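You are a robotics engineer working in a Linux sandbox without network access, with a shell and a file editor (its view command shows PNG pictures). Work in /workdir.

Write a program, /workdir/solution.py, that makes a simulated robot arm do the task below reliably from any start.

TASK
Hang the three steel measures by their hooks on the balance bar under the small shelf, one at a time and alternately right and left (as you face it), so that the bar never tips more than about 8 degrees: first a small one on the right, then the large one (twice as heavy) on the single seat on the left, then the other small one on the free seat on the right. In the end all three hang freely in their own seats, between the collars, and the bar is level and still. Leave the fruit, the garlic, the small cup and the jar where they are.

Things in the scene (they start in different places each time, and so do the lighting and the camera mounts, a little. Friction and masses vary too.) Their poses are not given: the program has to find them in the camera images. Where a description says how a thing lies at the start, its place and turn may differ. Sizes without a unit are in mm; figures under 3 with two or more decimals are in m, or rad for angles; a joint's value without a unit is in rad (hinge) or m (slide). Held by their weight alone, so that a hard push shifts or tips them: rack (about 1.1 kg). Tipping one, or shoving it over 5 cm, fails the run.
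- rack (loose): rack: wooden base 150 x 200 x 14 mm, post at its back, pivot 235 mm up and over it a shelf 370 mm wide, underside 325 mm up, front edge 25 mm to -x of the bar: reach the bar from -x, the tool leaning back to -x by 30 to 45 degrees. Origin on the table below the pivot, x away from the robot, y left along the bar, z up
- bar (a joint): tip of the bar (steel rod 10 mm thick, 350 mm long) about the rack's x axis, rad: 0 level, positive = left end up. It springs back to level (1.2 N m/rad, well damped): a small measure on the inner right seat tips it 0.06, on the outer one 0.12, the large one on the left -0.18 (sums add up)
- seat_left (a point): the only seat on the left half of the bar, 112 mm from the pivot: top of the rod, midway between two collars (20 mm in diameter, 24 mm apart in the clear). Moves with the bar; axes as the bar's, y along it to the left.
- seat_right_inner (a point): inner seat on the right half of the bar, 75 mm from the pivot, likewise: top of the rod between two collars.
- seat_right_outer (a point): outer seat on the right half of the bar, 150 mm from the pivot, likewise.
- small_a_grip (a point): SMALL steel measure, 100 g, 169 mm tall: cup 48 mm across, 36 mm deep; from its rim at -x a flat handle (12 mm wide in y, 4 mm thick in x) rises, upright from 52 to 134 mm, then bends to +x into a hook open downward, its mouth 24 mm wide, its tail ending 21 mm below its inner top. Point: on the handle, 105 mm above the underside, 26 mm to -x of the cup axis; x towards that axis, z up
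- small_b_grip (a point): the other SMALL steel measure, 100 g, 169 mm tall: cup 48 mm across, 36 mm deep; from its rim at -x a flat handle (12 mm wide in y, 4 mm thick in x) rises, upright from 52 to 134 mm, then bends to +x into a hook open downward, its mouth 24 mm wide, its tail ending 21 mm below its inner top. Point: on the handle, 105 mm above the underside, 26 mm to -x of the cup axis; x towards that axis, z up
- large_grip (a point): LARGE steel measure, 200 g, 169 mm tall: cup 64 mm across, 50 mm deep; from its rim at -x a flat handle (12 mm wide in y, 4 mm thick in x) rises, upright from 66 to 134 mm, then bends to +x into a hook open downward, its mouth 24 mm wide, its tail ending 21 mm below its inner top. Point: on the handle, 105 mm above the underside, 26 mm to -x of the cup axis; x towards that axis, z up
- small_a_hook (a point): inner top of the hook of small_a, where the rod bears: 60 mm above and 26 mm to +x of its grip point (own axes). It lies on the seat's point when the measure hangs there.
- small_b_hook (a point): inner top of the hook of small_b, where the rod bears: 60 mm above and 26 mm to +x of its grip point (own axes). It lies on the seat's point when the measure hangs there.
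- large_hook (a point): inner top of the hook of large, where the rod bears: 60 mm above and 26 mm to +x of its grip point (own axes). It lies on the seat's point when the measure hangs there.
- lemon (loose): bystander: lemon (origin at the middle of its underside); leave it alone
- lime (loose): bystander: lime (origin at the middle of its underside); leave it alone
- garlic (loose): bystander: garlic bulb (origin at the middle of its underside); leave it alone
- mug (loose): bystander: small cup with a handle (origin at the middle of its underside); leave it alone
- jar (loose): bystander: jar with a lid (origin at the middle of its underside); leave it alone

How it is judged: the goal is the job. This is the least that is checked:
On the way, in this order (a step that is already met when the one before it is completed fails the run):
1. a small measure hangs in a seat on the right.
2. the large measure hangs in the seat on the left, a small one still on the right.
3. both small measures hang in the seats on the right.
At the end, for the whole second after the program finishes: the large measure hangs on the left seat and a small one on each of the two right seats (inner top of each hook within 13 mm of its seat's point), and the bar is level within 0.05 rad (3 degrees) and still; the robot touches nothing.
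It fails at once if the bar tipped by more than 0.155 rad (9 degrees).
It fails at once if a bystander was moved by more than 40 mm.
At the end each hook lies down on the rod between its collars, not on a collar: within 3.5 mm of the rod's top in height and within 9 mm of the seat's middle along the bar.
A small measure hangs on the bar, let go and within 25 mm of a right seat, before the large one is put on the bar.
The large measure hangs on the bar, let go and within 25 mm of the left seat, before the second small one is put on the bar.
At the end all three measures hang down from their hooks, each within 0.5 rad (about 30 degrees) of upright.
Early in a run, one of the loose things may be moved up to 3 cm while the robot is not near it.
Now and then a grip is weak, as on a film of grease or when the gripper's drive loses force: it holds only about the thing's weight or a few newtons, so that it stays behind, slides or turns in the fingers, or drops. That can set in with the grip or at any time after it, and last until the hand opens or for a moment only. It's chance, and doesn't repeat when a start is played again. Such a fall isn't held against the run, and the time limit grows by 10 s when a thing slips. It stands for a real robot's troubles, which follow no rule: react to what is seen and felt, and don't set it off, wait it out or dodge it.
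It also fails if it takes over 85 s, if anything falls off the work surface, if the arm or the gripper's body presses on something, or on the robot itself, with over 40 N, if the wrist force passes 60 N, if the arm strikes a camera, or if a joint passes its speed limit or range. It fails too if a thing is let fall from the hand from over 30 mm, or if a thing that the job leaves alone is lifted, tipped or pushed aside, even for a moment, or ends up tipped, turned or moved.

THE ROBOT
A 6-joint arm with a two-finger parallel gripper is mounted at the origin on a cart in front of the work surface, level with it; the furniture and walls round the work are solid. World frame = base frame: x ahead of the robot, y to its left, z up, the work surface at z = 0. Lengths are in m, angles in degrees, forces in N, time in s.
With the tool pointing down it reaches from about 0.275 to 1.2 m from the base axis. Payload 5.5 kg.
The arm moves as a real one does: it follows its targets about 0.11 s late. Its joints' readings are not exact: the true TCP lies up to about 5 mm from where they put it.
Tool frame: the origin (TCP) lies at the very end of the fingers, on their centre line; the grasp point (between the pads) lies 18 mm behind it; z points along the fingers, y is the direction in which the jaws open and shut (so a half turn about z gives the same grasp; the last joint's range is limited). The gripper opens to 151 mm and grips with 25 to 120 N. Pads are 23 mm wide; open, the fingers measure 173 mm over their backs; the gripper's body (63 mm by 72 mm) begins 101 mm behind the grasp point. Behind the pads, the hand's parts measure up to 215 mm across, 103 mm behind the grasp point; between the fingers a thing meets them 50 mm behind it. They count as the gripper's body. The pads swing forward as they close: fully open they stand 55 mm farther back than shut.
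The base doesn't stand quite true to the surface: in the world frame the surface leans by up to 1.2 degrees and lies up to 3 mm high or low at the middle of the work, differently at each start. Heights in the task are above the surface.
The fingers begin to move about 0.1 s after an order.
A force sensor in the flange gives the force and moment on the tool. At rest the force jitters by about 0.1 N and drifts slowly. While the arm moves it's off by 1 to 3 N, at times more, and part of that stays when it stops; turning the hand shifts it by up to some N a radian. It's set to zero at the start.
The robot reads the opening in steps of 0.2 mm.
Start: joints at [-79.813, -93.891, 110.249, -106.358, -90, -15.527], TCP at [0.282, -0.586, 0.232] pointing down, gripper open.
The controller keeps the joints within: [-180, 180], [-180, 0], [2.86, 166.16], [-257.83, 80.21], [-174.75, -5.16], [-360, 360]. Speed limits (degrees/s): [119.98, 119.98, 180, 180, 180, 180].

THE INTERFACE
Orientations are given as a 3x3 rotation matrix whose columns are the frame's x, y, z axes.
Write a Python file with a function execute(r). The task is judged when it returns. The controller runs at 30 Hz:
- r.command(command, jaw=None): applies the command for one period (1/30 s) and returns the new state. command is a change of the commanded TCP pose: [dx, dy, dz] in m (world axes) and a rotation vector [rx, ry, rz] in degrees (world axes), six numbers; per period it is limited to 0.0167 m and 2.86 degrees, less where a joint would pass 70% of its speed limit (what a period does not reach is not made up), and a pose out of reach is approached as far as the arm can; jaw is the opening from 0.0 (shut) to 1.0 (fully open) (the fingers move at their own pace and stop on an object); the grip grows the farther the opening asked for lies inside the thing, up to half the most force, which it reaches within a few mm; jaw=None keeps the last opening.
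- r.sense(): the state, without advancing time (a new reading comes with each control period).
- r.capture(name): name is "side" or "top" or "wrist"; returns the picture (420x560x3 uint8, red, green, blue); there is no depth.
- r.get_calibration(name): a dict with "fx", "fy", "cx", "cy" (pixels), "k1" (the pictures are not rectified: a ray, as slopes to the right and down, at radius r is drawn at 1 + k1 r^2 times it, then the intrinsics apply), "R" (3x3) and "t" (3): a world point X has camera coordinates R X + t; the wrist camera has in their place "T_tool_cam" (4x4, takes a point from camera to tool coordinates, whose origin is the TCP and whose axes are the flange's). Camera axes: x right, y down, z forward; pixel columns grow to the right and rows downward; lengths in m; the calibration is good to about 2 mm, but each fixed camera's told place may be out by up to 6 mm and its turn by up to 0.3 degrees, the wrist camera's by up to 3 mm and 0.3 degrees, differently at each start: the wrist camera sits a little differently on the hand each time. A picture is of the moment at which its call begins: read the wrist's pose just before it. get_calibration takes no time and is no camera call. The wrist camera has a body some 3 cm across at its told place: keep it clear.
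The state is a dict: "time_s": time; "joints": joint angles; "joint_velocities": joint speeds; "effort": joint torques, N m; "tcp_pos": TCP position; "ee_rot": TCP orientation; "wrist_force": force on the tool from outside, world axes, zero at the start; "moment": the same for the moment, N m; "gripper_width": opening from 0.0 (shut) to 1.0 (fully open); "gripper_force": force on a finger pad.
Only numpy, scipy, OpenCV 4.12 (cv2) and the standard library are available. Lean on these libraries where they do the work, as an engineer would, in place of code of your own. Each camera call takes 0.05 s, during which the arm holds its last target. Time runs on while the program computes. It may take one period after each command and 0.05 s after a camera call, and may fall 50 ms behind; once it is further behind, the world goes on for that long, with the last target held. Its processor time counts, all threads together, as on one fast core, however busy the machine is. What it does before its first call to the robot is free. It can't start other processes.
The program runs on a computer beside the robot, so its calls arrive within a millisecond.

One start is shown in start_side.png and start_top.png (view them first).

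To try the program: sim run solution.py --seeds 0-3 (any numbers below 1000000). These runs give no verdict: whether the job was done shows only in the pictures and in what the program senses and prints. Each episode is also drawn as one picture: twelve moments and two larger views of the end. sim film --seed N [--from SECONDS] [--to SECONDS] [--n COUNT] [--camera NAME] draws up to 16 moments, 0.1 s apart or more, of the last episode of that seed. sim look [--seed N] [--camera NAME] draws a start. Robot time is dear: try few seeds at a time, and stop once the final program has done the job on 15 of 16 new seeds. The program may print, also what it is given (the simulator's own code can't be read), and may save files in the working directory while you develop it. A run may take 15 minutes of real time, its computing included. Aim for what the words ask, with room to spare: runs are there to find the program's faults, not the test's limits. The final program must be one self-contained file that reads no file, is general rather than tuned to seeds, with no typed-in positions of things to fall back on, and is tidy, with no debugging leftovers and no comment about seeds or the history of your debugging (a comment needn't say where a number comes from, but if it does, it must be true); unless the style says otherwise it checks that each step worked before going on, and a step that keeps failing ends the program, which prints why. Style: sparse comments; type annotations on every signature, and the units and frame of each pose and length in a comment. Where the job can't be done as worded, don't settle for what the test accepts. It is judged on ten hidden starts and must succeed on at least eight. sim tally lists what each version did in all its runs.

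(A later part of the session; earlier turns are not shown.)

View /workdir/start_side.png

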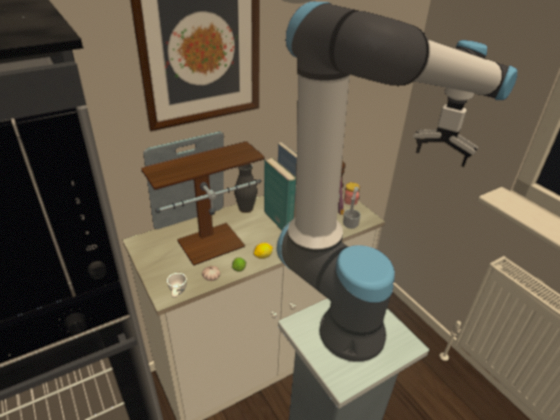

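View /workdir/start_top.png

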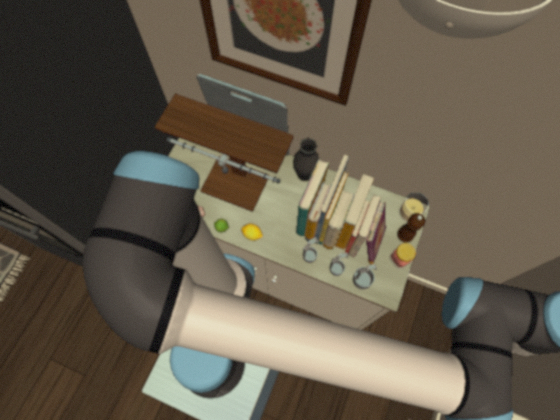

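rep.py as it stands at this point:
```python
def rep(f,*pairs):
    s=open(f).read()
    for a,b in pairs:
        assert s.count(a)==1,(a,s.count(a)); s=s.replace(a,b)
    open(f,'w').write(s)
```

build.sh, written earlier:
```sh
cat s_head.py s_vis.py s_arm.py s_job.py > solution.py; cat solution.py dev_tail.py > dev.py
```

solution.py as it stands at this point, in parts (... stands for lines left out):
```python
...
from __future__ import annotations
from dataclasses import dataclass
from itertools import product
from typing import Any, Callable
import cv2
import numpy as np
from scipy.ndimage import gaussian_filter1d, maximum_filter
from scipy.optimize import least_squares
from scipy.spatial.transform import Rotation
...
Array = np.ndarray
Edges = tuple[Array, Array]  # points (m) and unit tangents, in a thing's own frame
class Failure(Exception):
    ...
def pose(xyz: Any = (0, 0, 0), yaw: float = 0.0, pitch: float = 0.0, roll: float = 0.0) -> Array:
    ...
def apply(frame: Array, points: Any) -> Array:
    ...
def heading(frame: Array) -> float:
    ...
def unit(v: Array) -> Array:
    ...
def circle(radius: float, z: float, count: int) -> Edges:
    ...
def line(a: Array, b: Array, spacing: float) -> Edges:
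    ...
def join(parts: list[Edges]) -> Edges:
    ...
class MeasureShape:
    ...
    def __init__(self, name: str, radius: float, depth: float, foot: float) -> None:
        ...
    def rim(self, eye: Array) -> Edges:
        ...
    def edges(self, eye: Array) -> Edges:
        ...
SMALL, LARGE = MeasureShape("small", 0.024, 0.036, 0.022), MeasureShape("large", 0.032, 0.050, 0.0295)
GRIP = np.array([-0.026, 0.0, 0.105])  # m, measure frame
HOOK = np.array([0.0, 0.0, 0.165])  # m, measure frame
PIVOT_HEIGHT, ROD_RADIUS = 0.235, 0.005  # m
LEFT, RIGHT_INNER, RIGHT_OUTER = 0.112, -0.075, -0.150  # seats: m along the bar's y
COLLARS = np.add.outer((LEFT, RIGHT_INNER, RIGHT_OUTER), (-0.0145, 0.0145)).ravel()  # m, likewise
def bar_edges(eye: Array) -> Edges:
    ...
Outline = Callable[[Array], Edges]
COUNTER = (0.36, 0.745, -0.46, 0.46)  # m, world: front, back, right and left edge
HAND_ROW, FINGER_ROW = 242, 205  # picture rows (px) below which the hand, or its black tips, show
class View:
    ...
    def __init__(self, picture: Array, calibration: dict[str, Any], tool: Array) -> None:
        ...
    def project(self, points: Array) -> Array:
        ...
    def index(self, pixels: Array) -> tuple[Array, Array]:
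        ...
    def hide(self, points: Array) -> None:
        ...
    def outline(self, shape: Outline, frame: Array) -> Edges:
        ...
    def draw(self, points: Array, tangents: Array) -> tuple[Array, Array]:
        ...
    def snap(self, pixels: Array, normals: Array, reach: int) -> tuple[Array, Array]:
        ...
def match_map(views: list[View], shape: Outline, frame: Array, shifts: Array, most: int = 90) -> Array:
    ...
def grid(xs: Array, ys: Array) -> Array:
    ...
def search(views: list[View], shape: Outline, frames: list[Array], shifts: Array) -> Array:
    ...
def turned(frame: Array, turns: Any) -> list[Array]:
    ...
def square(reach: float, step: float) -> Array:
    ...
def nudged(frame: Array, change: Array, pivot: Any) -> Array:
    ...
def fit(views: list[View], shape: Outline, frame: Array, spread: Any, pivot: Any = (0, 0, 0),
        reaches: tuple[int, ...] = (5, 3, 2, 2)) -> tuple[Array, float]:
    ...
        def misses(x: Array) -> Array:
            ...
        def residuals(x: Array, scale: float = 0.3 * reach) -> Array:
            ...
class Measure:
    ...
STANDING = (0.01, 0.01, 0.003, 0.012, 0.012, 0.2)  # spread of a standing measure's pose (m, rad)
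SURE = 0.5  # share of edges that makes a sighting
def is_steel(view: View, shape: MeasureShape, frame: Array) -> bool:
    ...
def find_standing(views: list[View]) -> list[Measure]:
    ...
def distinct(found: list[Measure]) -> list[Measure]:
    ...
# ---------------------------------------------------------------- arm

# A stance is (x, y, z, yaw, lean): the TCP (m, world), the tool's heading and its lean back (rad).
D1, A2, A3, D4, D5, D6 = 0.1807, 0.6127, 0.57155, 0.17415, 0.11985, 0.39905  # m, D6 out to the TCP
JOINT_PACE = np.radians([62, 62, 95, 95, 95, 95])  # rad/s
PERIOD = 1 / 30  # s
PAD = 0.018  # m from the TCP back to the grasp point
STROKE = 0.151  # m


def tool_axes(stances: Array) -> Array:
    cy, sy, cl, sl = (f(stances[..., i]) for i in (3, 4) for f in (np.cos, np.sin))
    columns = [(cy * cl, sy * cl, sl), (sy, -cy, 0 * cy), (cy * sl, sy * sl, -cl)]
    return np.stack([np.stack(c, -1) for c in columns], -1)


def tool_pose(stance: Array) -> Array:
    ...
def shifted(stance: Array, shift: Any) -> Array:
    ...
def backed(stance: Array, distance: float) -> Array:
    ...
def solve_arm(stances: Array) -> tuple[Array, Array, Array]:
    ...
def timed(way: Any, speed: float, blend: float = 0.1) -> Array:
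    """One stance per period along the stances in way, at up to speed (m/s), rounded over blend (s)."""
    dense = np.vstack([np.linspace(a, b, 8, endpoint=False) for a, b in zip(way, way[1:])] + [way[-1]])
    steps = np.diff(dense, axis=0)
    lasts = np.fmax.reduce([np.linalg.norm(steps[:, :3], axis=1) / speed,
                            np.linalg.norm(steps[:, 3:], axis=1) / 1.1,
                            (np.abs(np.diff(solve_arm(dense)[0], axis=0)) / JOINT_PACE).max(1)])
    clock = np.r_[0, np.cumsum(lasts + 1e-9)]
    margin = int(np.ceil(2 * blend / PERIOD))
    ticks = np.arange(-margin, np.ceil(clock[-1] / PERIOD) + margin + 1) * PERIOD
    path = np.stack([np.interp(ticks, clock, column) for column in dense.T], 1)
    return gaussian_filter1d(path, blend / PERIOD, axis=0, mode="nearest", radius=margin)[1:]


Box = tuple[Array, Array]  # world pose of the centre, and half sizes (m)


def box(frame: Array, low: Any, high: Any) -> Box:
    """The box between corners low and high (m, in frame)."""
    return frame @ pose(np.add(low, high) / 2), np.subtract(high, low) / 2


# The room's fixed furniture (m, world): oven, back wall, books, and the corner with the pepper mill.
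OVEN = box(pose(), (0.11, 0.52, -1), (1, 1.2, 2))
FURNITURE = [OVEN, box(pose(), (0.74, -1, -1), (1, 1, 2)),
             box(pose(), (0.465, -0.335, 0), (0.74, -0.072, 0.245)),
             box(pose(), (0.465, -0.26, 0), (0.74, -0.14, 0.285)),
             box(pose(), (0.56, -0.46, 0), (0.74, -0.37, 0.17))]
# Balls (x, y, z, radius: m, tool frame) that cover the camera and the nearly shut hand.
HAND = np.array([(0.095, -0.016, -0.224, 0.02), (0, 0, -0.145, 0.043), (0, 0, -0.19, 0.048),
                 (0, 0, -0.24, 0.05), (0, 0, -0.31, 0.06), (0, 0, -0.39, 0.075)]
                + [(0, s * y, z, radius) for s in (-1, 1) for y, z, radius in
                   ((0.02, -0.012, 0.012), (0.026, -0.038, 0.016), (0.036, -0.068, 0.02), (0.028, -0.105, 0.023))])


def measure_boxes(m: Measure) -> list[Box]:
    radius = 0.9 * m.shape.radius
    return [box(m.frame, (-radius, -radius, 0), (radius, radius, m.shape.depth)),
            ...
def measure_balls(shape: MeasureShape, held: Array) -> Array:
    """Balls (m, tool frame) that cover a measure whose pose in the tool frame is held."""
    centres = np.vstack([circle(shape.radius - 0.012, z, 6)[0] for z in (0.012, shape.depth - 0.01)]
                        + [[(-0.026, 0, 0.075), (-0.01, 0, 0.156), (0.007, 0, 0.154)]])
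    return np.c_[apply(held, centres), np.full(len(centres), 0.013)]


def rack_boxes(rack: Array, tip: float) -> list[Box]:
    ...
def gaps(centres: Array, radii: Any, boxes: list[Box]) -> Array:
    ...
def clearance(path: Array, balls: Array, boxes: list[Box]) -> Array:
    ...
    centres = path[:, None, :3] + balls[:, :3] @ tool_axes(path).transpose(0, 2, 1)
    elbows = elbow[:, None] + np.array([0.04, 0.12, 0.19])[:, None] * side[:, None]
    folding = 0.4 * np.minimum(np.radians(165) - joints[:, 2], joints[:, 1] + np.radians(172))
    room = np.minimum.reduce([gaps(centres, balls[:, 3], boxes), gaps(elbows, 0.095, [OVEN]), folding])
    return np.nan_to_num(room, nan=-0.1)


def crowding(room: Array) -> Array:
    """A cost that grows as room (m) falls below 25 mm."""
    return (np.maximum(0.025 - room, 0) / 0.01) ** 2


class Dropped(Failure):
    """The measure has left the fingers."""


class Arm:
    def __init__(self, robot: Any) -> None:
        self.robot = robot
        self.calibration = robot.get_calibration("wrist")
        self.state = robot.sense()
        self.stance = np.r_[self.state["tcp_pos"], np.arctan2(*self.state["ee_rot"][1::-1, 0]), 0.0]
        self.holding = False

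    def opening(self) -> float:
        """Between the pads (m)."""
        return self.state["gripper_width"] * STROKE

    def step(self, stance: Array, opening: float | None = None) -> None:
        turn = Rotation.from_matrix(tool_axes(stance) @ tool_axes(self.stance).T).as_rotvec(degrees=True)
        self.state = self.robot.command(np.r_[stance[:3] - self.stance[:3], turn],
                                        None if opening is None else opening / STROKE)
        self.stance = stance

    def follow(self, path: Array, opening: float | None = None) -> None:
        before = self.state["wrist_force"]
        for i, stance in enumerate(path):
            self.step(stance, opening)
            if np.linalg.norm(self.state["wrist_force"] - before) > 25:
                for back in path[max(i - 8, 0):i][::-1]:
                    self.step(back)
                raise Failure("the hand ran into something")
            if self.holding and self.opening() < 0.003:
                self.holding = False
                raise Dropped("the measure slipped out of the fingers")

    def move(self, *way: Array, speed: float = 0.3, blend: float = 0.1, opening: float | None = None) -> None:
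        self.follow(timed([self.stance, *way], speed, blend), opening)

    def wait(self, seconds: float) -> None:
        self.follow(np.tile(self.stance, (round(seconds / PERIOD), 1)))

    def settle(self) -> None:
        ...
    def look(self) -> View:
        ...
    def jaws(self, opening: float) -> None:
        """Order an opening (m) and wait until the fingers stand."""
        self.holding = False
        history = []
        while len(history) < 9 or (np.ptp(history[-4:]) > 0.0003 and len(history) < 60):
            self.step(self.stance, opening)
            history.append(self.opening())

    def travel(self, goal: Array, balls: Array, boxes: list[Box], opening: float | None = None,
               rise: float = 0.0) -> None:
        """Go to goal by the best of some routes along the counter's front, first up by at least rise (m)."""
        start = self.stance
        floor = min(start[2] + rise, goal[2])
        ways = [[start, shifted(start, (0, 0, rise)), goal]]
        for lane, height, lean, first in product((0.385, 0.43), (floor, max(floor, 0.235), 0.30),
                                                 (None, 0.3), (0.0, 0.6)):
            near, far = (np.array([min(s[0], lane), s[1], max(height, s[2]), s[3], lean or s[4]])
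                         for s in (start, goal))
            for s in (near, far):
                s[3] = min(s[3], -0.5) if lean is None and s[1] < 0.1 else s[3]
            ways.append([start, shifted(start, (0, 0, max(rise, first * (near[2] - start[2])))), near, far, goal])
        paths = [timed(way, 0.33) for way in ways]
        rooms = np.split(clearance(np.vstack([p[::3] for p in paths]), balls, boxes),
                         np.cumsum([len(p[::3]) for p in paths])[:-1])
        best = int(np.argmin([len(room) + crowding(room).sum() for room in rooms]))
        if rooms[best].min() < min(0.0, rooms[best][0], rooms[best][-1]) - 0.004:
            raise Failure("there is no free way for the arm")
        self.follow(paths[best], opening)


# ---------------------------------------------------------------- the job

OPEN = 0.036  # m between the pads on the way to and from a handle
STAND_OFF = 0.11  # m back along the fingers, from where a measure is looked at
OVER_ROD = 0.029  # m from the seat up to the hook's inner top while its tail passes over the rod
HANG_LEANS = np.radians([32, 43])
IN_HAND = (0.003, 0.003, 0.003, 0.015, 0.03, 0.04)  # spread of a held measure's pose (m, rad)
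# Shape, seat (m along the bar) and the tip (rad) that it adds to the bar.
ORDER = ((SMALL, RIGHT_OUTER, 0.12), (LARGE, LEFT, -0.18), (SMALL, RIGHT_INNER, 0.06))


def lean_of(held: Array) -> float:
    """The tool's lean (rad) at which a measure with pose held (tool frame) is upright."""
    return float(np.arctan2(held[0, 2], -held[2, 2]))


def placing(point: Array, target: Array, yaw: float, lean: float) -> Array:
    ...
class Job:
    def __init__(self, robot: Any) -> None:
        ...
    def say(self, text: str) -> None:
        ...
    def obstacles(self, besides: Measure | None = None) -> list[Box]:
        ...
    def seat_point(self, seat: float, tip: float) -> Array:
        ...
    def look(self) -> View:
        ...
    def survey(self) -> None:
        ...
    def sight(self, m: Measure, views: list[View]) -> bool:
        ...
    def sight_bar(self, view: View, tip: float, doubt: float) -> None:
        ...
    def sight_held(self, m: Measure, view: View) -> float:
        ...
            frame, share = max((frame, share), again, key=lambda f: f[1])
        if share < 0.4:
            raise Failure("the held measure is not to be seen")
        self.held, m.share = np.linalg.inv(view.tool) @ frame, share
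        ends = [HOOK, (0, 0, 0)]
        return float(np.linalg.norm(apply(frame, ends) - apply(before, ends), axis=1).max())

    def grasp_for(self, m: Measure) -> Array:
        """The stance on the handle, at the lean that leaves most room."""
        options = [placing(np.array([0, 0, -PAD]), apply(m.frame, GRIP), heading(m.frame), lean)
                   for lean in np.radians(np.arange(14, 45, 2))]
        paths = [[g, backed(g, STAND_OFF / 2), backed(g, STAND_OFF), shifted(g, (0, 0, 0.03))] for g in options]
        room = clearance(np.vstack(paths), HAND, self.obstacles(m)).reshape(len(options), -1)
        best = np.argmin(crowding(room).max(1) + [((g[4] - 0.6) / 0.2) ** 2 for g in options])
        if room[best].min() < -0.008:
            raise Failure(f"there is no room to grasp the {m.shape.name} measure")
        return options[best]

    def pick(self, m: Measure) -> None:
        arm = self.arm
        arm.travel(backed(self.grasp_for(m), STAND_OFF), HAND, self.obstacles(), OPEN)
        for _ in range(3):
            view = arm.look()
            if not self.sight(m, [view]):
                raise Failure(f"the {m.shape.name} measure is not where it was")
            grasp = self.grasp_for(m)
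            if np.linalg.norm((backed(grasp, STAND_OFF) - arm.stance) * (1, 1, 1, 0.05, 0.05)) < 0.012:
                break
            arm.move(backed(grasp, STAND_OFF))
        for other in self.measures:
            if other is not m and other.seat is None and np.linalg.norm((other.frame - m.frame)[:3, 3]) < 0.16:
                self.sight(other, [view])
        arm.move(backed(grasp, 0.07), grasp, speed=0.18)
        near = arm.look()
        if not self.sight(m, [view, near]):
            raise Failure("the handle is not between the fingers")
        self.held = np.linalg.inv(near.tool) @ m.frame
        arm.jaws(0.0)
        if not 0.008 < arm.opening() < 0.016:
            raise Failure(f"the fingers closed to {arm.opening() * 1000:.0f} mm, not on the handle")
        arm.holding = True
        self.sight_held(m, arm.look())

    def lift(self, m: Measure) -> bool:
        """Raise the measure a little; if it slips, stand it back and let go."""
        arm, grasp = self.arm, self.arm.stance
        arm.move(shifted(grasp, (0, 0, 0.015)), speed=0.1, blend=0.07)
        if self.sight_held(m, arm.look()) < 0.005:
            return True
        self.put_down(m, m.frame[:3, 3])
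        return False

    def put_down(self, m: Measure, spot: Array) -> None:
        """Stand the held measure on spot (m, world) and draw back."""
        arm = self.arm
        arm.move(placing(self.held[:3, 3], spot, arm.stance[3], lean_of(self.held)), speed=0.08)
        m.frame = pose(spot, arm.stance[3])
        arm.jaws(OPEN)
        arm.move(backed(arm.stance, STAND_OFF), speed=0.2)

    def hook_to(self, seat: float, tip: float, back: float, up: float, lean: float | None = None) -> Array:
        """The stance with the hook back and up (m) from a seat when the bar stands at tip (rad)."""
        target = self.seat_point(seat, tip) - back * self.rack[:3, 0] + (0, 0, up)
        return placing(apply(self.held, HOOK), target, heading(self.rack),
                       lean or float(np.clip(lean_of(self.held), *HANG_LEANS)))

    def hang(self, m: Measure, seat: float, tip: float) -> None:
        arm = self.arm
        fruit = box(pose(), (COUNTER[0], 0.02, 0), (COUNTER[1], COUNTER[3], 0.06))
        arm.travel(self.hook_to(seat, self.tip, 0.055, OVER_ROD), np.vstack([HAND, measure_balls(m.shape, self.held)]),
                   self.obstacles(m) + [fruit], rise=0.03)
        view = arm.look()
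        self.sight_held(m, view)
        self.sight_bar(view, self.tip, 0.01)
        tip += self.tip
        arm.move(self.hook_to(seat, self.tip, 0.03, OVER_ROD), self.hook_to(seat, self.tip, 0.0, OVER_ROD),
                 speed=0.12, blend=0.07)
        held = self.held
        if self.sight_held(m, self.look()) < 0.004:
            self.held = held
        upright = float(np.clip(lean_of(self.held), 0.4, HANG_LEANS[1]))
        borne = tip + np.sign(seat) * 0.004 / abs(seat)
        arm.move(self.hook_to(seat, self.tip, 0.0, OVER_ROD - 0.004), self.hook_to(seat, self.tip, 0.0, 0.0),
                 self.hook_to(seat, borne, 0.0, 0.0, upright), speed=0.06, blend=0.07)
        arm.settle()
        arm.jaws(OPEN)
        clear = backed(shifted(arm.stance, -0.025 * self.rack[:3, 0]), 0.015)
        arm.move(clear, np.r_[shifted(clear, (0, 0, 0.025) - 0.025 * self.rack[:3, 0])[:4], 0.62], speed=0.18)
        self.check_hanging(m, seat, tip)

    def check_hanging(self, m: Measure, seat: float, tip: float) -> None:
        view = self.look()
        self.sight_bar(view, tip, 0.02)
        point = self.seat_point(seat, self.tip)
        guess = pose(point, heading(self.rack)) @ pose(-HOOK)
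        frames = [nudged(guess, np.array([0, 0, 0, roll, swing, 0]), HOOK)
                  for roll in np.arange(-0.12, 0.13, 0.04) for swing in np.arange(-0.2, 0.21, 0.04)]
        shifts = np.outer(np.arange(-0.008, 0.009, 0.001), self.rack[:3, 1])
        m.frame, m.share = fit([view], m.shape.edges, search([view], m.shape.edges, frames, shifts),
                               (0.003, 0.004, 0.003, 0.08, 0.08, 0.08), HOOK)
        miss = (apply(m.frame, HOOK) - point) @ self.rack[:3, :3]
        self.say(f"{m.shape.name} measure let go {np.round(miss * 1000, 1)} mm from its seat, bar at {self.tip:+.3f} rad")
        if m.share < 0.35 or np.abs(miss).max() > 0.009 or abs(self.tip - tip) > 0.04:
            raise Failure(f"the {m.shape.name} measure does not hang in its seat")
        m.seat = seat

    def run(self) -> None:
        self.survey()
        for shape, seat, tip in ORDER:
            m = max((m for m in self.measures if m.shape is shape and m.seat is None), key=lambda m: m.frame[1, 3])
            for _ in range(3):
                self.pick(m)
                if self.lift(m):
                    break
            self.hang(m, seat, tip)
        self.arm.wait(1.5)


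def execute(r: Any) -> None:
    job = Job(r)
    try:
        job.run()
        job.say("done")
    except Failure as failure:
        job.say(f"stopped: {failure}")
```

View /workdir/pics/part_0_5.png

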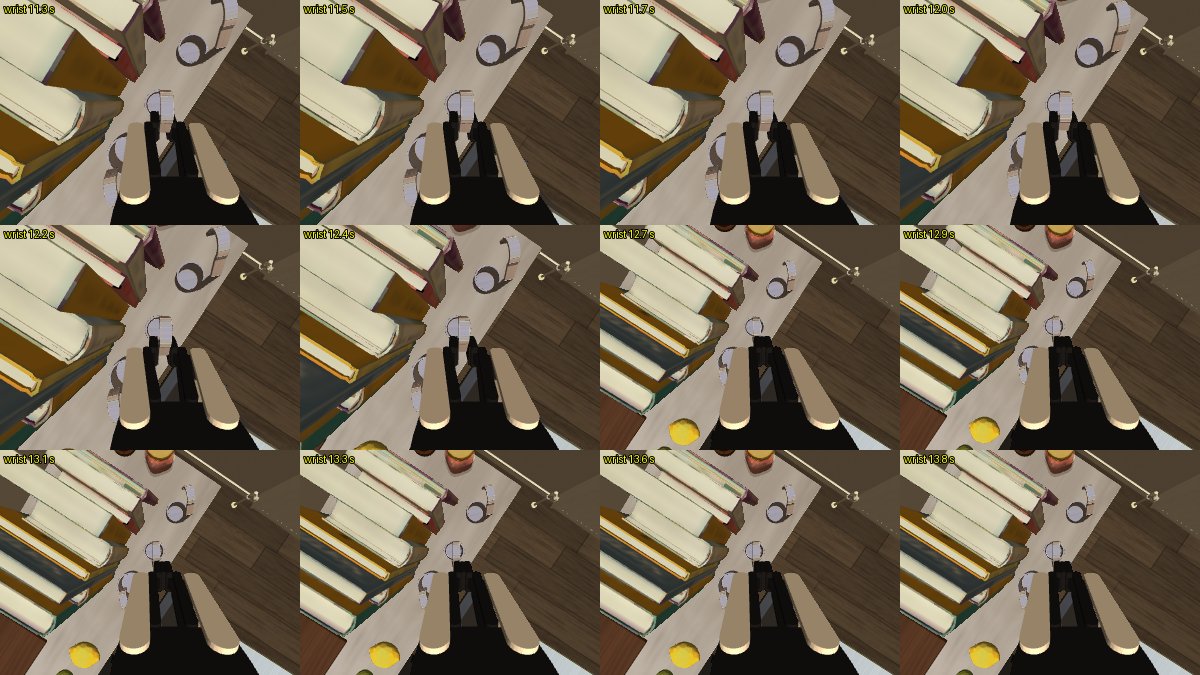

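```bash
cd /workdir; python3 - <<'E'
from rep import rep
s=open('s_arm.py').read()
s=s[:s.index('class Dropped')]+'''def route(start: Array, goal: Array, balls: Array, boxes: list[Box], risk: Callable[[Array], Array] | None = None,
          rise: float = 0.0) -> Array:
    """A timed path to goal, first up by rise (m), that trades time against crowding and risk."""
    first = shifted(start, (0, 0, rise))

    def judge(vias: Array) -> list[tuple[float, float, Array, Array]]:
        paths = [timed([start, first, *via, goal], 0.33) for via in vias]
        samples = np.vstack([p[::3] for p in paths])
        room = clearance(samples, balls, boxes)
        cost = 1 + crowding(room) + (risk(samples) if risk else 0)
        cuts = np.cumsum([0] + [len(p[::3]) for p in paths[:-1]])
        return list(zip(np.add.reduceat(cost, cuts), np.minimum.reduceat(room, cuts), vias, paths))

    seeds = [np.linspace(first, goal, 5)[1:4]]
    for lane, height, lean, along in product((0.38, 0.42), (first[2], 0.2, 0.29), (None, 0.3), (0.0, 0.25)):
        via = first + np.outer((along, 0.5, 1 - along), goal - first)
        via[:, 0] = np.minimum(via[:, 0], lane)
        via[:, 2] = np.maximum(height, (first[2], 0, goal[2]))
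        if lean:
            via[:, 4] = lean
        else:
            via[:, 3] = np.where(via[:, 1] < 0.05, np.minimum(via[:, 3], -0.6), via[:, 3])
        seeds.append(via)
    best = min(judge(np.array(seeds)), key=lambda c: c[0])
    random = np.random.default_rng(0)
    for scale in (1.0, 1.0, 0.7, 0.7, 0.5, 0.3):
        noise = random.normal(size=(16, 3, 5)) * (random.random((16, 3, 5)) < 0.35)
        best = min([best] + judge(best[2] + scale * noise * (0.025, 0.04, 0.04, 0.2, 0.1)), key=lambda c: c[0])
    if best[1] < min(0.0, *clearance(np.array([start, goal]), balls, boxes)) - 0.003:
        raise Failure("there is no free way for the arm")
    return best[3]


class Dropped(Failure):
    """The measure has left the fingers."""


'''+s[s.index('class Arm:'):s.index('    def travel(')].rstrip()+'\n\n\n'
open('s_arm.py','w').write(s)
rep('s_arm.py',
("np.abs(np.diff(solve_arm(dense)[0], axis=0))","np.abs((np.diff(solve_arm(dense)[0], axis=0) + np.pi) % (2 * np.pi) - np.pi)\n                            "),
("books, and the corner with the pepper mill.","books, pepper mill and vase."),
("(0.74, -0.37, 0.17))]","(0.74, -0.37, 0.17)),\n             box(pose(), (0.645, -0.06, 0), (0.74, 0.02, 0.19))]"),
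("        self.holding = False\n\n    def opening","        self.holding = False\n        self.weak = 0  # periods for which the grip has now been weak\n        self.faltered = False  # the grip has been weak since this was last cleared\n\n    def opening"),
('''        self.stance = stance

''','''        self.stance = stance
        self.weak = self.weak + 1 if self.holding and self.state["gripper_force"] < FIRM else 0
        self.faltered |= self.weak > 0

'''),
("STROKE = 0.151  # m\n","STROKE = 0.151  # m\nFIRM = 35.0  # N on a pad; a sound grip reads about 60\n"),
('''opening: float | None = None) -> None:
        before = self.state["wrist_force"]
        for i, stance in enumerate(path):
            self.step(stance, opening)
            if np.linalg.norm(self.state["wrist_force"] - before) > 25:
                for back in path[max(i - 8, 0):i][::-1]:
                    self.step(back)
                raise Failure("the hand ran into something")
            if self.holding and self.opening() < 0.003:
                self.holding = False
                raise Dropped("the measure slipped out of the fingers")
''','''opening: float | None = None, halt: Callable[[], bool] = lambda: False) -> bool:
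        """Follow path; False if it was cut short because halt came true."""
        before = self.state["wrist_force"]
        for i, stance in enumerate(path):
            self.step(stance, opening)
            if np.linalg.norm(self.state["wrist_force"] - before) > 20:
                for back in path[max(i - 10, 0):i][::-1]:
                    self.step(back)
                raise Failure("the hand ran into something")
            dropped = self.holding and self.opening() < 0.003
            if dropped or halt():
                for at in i + np.cumsum(np.linspace(0.85, 0.15, 6)):
                    self.step(np.array([np.interp(at, np.arange(len(path)), column) for column in path.T]))
                if dropped:
                    self.holding = False
                    raise Dropped("the measure slipped out of the fingers")
                return False
        return True
'''),
('''blend: float = 0.1, opening: float | None = None) -> None:
        self.follow(timed([self.stance, *way], speed, blend), opening)''','''blend: float = 0.1, opening: float | None = None,
             halt: Callable[[], bool] = lambda: False) -> bool:
        return self.follow(timed([self.stance, *way], speed, blend), opening, halt)'''),
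('''def crowding(room: Array) -> Array:
    """A cost that grows as room (m) falls below 25 mm."""
    return (np.maximum(0.025 - room, 0) / 0.01) ** 2''','''def crowding(room: Array) -> Array:
    """A cost that grows as room (m) falls below 22 mm."""
    return (np.maximum(0.022 - room, 0) / 0.007) ** 3'''),
)
s=open('s_job.py').read()
s=s[:s.index('    def grasp_for')]+'''    def grasp_for(self, m: Measure) -> Array:
        """The stance on the handle, at a lean that leaves room and suits the bar."""
        options = [placing(np.array([0, 0, -PAD]), apply(m.frame, GRIP), heading(m.frame), lean)
                   for lean in np.radians(np.arange(12, 45, 2))]
        paths = [[g, backed(g, STAND_OFF / 2), backed(g, STAND_OFF), shifted(g, (0, 0, 0.03))] for g in options]
        room = clearance(np.vstack(paths), HAND, self.obstacles(m)).reshape(len(options), -1)
        best = np.argmin(crowding(room + 0.005).max(1) + [((g[4] - 0.62) / 0.15) ** 2 for g in options])
        if room[best].min() < -0.008:
            raise Failure(f"there is no room to grasp the {m.shape.name} measure")
        return options[best]

    def pick(self, m: Measure) -> None:
        arm = self.arm
        for attempt in range(3):
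            stand = backed(self.grasp_for(m), STAND_OFF)
            distance = np.linalg.norm((stand - arm.stance) * (1, 1, 1, 0.05, 0.05))
            if distance > 0.05:
                arm.follow(route(arm.stance, stand, HAND, self.obstacles() + [FRUIT]), OPEN)
            elif distance > 0.012 or not attempt:
                arm.move(stand, opening=OPEN)
            else:
                break
            view = self.look()
            if not self.sight(m, [view]):
                raise Lost(f"the {m.shape.name} measure is not where it was")
            for other in self.measures:
                if other is not m and other.seat is None and np.linalg.norm((other.frame - m.frame)[:3, 3]) < 0.2:
                    self.sight(other, [view])
        grasp = self.grasp_for(m)
        arm.move(backed(grasp, 0.07), grasp, speed=0.18)
        near = self.look()
        frame, share = fit([view, near], m.shape.edges, m.frame, STANDING)
        if share < 0.4:
            raise Lost("the handle is not between the fingers")
        self.held = np.linalg.inv(near.tool) @ frame
        arm.jaws(0.0)
        if not 0.005 < arm.opening() < 0.016:
            raise Lost(f"the fingers closed to {arm.opening() * 1000:.0f} mm, not on the handle")
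        arm.holding, arm.faltered = True, False
        self.sight_held(m, self.look())
        arm.move(shifted(grasp, (0, 0, 0.015)), speed=0.1, blend=0.07, halt=lambda: arm.faltered)
        if self.sight_held(m, self.look()) > 0.005 or arm.faltered:
            self.put_down(m, m.frame[:3, 3])
            raise Failure("the grip gave way on lifting")

    def carry(self, m: Measure, goal: Array) -> bool:
        """Take the held measure to goal, low and over the counter; False if the grip turns weak."""
        def risk(path: Array) -> Array:
            foot = path[:, :3] + tool_axes(path) @ self.held[:3, 3]
            return (15 * np.maximum(foot[:, 2] - 0.03, 0) + (np.maximum(COUNTER[0] + 0.045 - foot[:, 0], 0) / 0.02) ** 2
                    + ((path[:, 4] - lean_of(self.held)) / 0.3) ** 2)

        arm = self.arm
        balls = np.vstack([HAND, measure_balls(m.shape, self.held)])
        path = route(arm.stance, goal, balls, self.obstacles(m) + [FRUIT, SURFACE], risk, rise=0.012)
        return arm.follow(path, halt=lambda: arm.weak > 4 and arm.stance[1] < FRUIT_EDGE)

    def land(self, m: Measure) -> None:
        """Stand the held measure on the nearest free spot of the counter."""
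        arm = self.arm
        here = apply(tool_pose(arm.stance), self.held[:3, 3])
        spots = np.vstack([grid(np.array([0.41, 0.42]), np.arange(-0.41, 0.0, 0.01)), m.frame[:3, 3]])
        spots[:, 2] = m.frame[2, 3]
        balls, boxes = np.vstack([HAND, measure_balls(m.shape, self.held)]), self.obstacles(m) + [FRUIT]
        stances = np.array([placing(self.held[:3, 3], s, arm.stance[3], lean_of(self.held)) for s in spots])
        best = np.argmin(np.linalg.norm(spots - here, axis=1) + 0.02 * crowding(clearance(stances, balls, boxes)))
        over = shifted(stances[best], (0, 0, np.clip(here[2] - spots[best, 2], 0.02, 0.04)))
        path = timed([arm.stance, over], 0.25)
        if clearance(path, balls, boxes).min() < 0.005:
            path = route(arm.stance, over, balls, boxes + [SURFACE])
        arm.follow(path)
        self.sight_held(m, self.look())
        self.put_down(m, spots[best])

    def put_down(self, m: Measure, spot: Array) -> None:
        """Lower the held measure onto spot (m, world), let go and draw back."""
        arm = self.arm
        weight = arm.state["wrist_force"][2]
        lean = float(np.clip(lean_of(self.held), arm.stance[4] - 0.1, arm.stance[4] + 0.1))
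        arm.move(placing(self.held[:3, 3], spot + (0, 0, 0.001), arm.stance[3], lean), speed=0.05, blend=0.05,
                 halt=lambda: arm.state["wrist_force"][2] - weight > 6)
        m.frame = pose(spot, arm.stance[3])
        arm.settle()
        self.let_go()

    def let_go(self) -> None:
        self.arm.jaws(OPEN)
        self.arm.move(backed(self.arm.stance, STAND_OFF), speed=0.2)

    def hook_to(self, seat: float, tip: float, back: float, up: float, lean: float | None = None) -> Array:
        """The stance with the hook back and up (m) from a seat when the bar stands at tip (rad)."""
        target = self.seat_point(seat, tip) - back * self.rack[:3, 0] + (0, 0, up - BOW)
        return placing(apply(self.held, HOOK - (0, 0, BOW)), target, heading(self.rack),
                       lean or float(np.clip(lean_of(self.held), *HANG_LEANS)))

    def hook_on(self, m: Measure, seat: float, load: float) -> bool:
        """From in front of the seat, lay the hook on the rod; False, back in front, if it shifted in the hand."""
        arm = self.arm
        view = self.look()
        arm.faltered = False
        self.sight_held(m, view)
        self.sight_bar(view, self.tip, 0.01)
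        weak, held = arm.weak > 0, self.held
        front, over = (self.hook_to(seat, self.tip, back, OVER_ROD) for back in (FRONT, 0.0))
        arm.move(self.hook_to(seat, self.tip, 0.03, OVER_ROD), over, speed=0.12, blend=0.07)
        self.at_bar = True
        view = self.look()
        hook_shows = view.clear[view.index(view.project(apply(view.tool @ held, (-0.01, 0, 0.165))))]
        if weak or not (arm.faltered or hook_shows and self.sight_held(m, view) > 0.004):
            self.held = held
            upright = float(np.clip(lean_of(held), 0.4, HANG_LEANS[1]))
            if arm.move(self.hook_to(seat, self.tip, 0.0, 0.0),
                        self.hook_to(seat, self.tip + 0.6 * load, 0.0, 0.0, upright), speed=0.06, blend=0.06,
                        halt=lambda: arm.faltered and not arm.weak):
                return True
        arm.move(shifted(over, (0, 0, 0.008)), shifted(front, (0, 0, 0.008)), speed=0.1, blend=0.06)
        self.at_bar = False
        return False

    def hang(self, m: Measure, seat: float, load: float) -> None:
        """Carry the held measure to a seat, where it will tip the bar by load (rad), and leave it there."""
        arm = self.arm
        if not self.carry(m, self.hook_to(seat, self.tip, FRONT, OVER_ROD)):
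            self.land(m)
            raise Failure("the grip turned weak on the way")
        self.at_bar = False
        try:
            if not any(self.hook_on(m, seat, load) for _ in range(3)):
                self.land(m)
                raise Failure("the measure keeps shifting in the hand")
            arm.settle()
        except Dropped:
            if not self.at_bar:
                raise
        arm.jaws(OPEN)
        clear = backed(shifted(arm.stance, -0.025 * self.rack[:3, 0]), 0.015)
        arm.move(clear, np.r_[shifted(clear, (0, 0, 0.025) - 0.03 * self.rack[:3, 0])[:4], 0.62], speed=0.18)
        self.check_hanging(m, seat, self.tip + load)

'''+s[s.index('    def check_hanging'):s.index('    def run(')]+'''    def find_again(self, m: Measure) -> None:
        """Look along the counter, starting near the hand, for a measure that has gone astray."""
        arm = self.arm
        arm.jaws(OPEN)
        arm.move(backed(arm.stance, 0.05), speed=0.15)
        last = float(np.clip(arm.stance[1], -0.38, 0.3))
        others = [o.frame[:3, 3] for o in self.measures if o is not m and o.seat is None]
        for middle in (last, last - 0.22, last + 0.22):
            views = []
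            for y in np.clip((middle - 0.05, middle + 0.05), -0.45, 0.36):
                stance = np.array([0.37, y, 0.28, -0.2 if y < 0.05 else 0.0, 0.25 if y < 0.05 else 0.4])
                arm.follow(route(arm.stance, stance, HAND, self.obstacles()), OPEN)
                views.append(self.look())
            for seen in distinct(find_standing(views)):
                if seen.shape is m.shape and all(np.linalg.norm(seen.frame[:3, 3] - o) > 0.04 for o in others):
                    m.frame = seen.frame
                    return
        raise Failure(f"the {m.shape.name} measure is not standing on the counter")

    def run(self) -> None:
        self.survey()
        for shape, seat, load in ORDER:
            m = max((m for m in self.measures if m.shape is shape and m.seat is None), key=lambda m: m.frame[1, 3])
            for _ in range(4):
                try:
                    self.pick(m)
                    self.hang(m, seat, load)
                    break
                except Failure as failure:
                    self.say(f"setback: {failure}")
                    if self.arm.holding:
                        self.land(m)
                    elif isinstance(failure, (Dropped, Lost)):
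                        self.find_again(m)
            else:
                raise Failure(f"four tries did not get the {shape.name} measure onto the bar")
        self.arm.wait(1.5)


'''+s[s.index('def execute'):]
open('s_job.py','w').write(s)
rep('s_job.py',
("HANG_LEANS = np.radians([32, 43])\n","""FRONT = 0.055  # m from the seat back to where the hook waits while the bar is looked at
BOW = 0.012  # m, the hook's inner radius
HANG_LEANS = np.radians([34, 43])
FRUIT_EDGE = 0.0  # m, world y: the half of the counter left of this is crossed above fruit height
FRUIT = box(pose(), (COUNTER[0], FRUIT_EDGE, 0), (COUNTER[1], COUNTER[3], 0.06))
SURFACE = box(pose(), (COUNTER[0], COUNTER[2], -0.1), (COUNTER[1], COUNTER[3], -0.005))
"""),
("def lean_of(",'''class Lost(Failure):
    """The measure is not where it was thought to be."""


def lean_of('''),
("tool frame\n\n    def say","tool frame\n        self.at_bar = False  # the held hook is above the rod\n\n    def say"),
('raise Failure(f"the {m.shape.name} measure does not hang','raise Lost(f"the {m.shape.name} measure does not hang'),
)
E
cat > t6.py <<'E'
exec(open('solution.py').read())
import time,sys
np.set_printoptions(precision=3,suppress=True,linewidth=200)
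S=[([(0,.4122,-.2597,-61),(0,.5354,.0096,-26),(1,.4145,-.3662,-47)],(.5539,.2042,.014)),
([(0,.4,-.3766,-60),(0,.4124,-.1431,-31),(1,.4223,-.2663,-40)],(.5201,.2053,.193)),
([(0,.4208,-.238,-24),(0,.4216,-.1442,-45),(1,.4183,-.359,-40)],(.5434,.2415,-.148)),
([(0,.4178,-.347,-46),(0,.4146,-.2422,-58),(1,.4138,-.1459,-45)],(.5644,.197,-.044)),
([(0,.39,-.2214,-27),(0,.4844,-.0358,-9),(1,.407,-.335,-18)],(.5711,.3078,-.028)),
([(0,.4099,-.3817,-35),(0,.4586,-.0147,-11),(1,.4083,-.2029,-29)],(.5363,.2375,-.119)),
([(0,.4179,-.3014,-46),(0,.3906,-.4198,-57),(1,.4852,-.018,-49)],(.5634,.2054,-.135))]
class FA:
    weak=0
    def follow(s,p,*a,**k): s.p=p;s.stance=p[-1];return True
for ms,rk in S:
    j=Job.__new__(Job);j.arm=FA();j.arm.stance=np.array([.42,.2,.33,0,.6]);j.tip=0;j.rack=pose((*rk[:2],.235),rk[2])
    j.measures=[Measure((SMALL,LARGE)[k],pose((x,y,0),np.radians(a))) for k,x,y,a in ms];print()
    for shape,seat,load in ORDER:
        m = max((m for m in j.measures if m.shape is shape and m.seat is None), key=lambda m: m.frame[1, 3])
        g=j.grasp_for(m);t=time.time();p=route(j.arm.stance,backed(g,STAND_OFF),HAND,j.obstacles()+[FRUIT])
        r0=clearance(p,HAND,j.obstacles()).min();rg=[clearance(np.array([g,backed(g,STAND_OFF)]),HAND,b).min() for b in (j.obstacles(m),[])]
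        j.held=np.linalg.inv(tool_pose(g))@m.frame;j.arm.stance=shifted(g,(0,0,.015));j.carry(m,j.hook_to(seat,j.tip,FRONT,OVER_ROD));q=j.arm.p
        foot=q[:,:3]+tool_axes(q)@j.held[:3,3];B=np.vstack([HAND,measure_balls(shape,j.held)])
        print(shape.name,m.frame[:2,3],f'lean {np.degrees(g[4]):.0f}',np.array(rg),f'go {len(p)/30:.1f}s {r0:.3f} carry {len(q)/30:.1f}s {clearance(q,B,j.obstacles(m)).min():.3f} fruit {clearance(q,B,[FRUIT]).min():.3f} zmax {foot[:,2].max():.3f} xmin {foot[:,0].min():.3f} over {clearance(j.hook_to(seat,j.tip,0,OVER_ROD+.008)[None],HAND,j.obstacles(m))[0]:.3f} cpu {time.time()-t:.2f}')
        j.tip+=load;m.seat=seat;m.frame=pose(j.seat_point(seat,j.tip),rk[2])@pose(-HOOK);j.arm.stance=j.hook_to(seat,j.tip,.06,.04,.62)
E
sh build.sh; python3 t6.py
```

```text

small [0.535 0.01 ] lean 36 [0.032 0.061] go 1.1s 0.056 carry 1.8s 0.010 fruit -0.033 zmax 0.216 xmin 0.436 over 0.006 cpu 0.19
large [ 0.414 -0.366] lean 24 [0.01 0.02] go 1.7s 0.020 carry 3.4s 0.010 fruit 0.026 zmax 0.196 xmin 0.401 over 0.002 cpu 0.25
small [ 0.412 -0.26 ] lean 36 [0.028 0.038] go 2.0s 0.034 carry 2.0s 0.027 fruit 0.018 zmax 0.121 xmin 0.392 over 0.005 cpu 0.22

small [ 0.412 -0.143] lean 28 [0.04 0.04] go 1.7s 0.048 carry 1.6s 0.028 fruit 0.019 zmax 0.105 xmin 0.396 over 0.005 cpu 0.21
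large [ 0.422 -0.266] lean 28 [0.019 0.019] go 1.3s 0.019 carry 2.3s 0.010 fruit 0.012 zmax 0.120 xmin 0.401 over 0.003 cpu 0.22
small [ 0.4   -0.377] lean 36 [0.04 0.04] go 2.3s 0.038 carry 2.3s 0.022 fruit 0.017 zmax 0.119 xmin 0.400 over 0.005 cpu 0.24

small [ 0.422 -0.144] lean 34 [0.023 0.023] go 1.4s 0.054 carry 1.6s 0.019 fruit 0.021 zmax 0.133 xmin 0.412 over 0.006 cpu 0.19
large [ 0.418 -0.359] lean 22 [0.021 0.021] go 1.8s 0.021 carry 3.2s 0.017 fruit 0.046 zmax 0.204 xmin 0.403 over 0.001 cpu 0.27
small [ 0.421 -0.238] lean 18 [0.018 0.018] go 2.3s 0.018 carry 2.0s 0.019 fruit 0.038 zmax 0.114 xmin 0.415 over -0.003 cpu 0.22

small [ 0.415 -0.242] lean 14 [0.008 0.13 ] go 1.7s 0.034 carry 2.0s 0.008 fruit 0.048 zmax 0.202 xmin 0.399 over -0.007 cpu 0.20
large [ 0.414 -0.146] lean 34 [0.02 0.02] go 1.1s 0.026 carry 2.0s 0.019 fruit 0.023 zmax 0.117 xmin 0.401 over 0.004 cpu 0.20
small [ 0.418 -0.347] lean 24 [0.019 0.019] go 2.4s 0.019 carry 2.1s 0.022 fruit 0.017 zmax 0.111 xmin 0.402 over 0.002 cpu 0.23

small [ 0.484 -0.036] lean 34 [0.009 0.025] go 1.6s 0.040 carry 1.5s 0.009 fruit 0.011 zmax 0.104 xmin 0.399 over 0.006 cpu 0.19
large [ 0.407 -0.335] lean 24 [0.011 0.011] go 2.4s 0.011 carry 3.6s 0.014 fruit 0.042 zmax 0.194 xmin 0.403 over 0.002 cpu 0.30
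small [ 0.39  -0.221] lean 16 [0.01 0.01] go 2.5s 0.010 carry 2.1s 0.021 fruit 0.017 zmax 0.116 xmin 0.390 over -0.005 cpu 0.24

small [ 0.459 -0.015] lean 32 [0.022 0.022] go 1.5s 0.022 carry 1.7s 0.011 fruit -0.010 zmax 0.160 xmin 0.439 over 0.006 cpu 0.21
large [ 0.408 -0.203] lean 22 [0.019 0.019] go 1.4s 0.019 carry 2.3s 0.024 fruit 0.017 zmax 0.121 xmin 0.406 over 0.001 cpu 0.23
small [ 0.41  -0.382] lean 24 [0.019 0.019] go 2.8s 0.019 carry 2.3s 0.019 fruit 0.018 zmax 0.127 xmin 0.391 over 0.002 cpu 0.26

small [ 0.418 -0.301] lean 30 [0.018 0.018] go 1.9s 0.018 carry 2.0s 0.018 fruit 0.018 zmax 0.104 xmin 0.405 over 0.005 cpu 0.24
large [ 0.485 -0.018] lean 36 [0.019 0.083] go 1.1s 0.040 carry 2.2s 0.002 fruit -0.015 zmax 0.163 xmin 0.424 over 0.004 cpu 0.22
small [ 0.391 -0.42 ] lean 28 [0.019 0.019] go 2.6s 0.019 carry 2.4s 0.018 fruit 0.019 zmax 0.109 xmin 0.391 over 0.004 cpu 0.26
```

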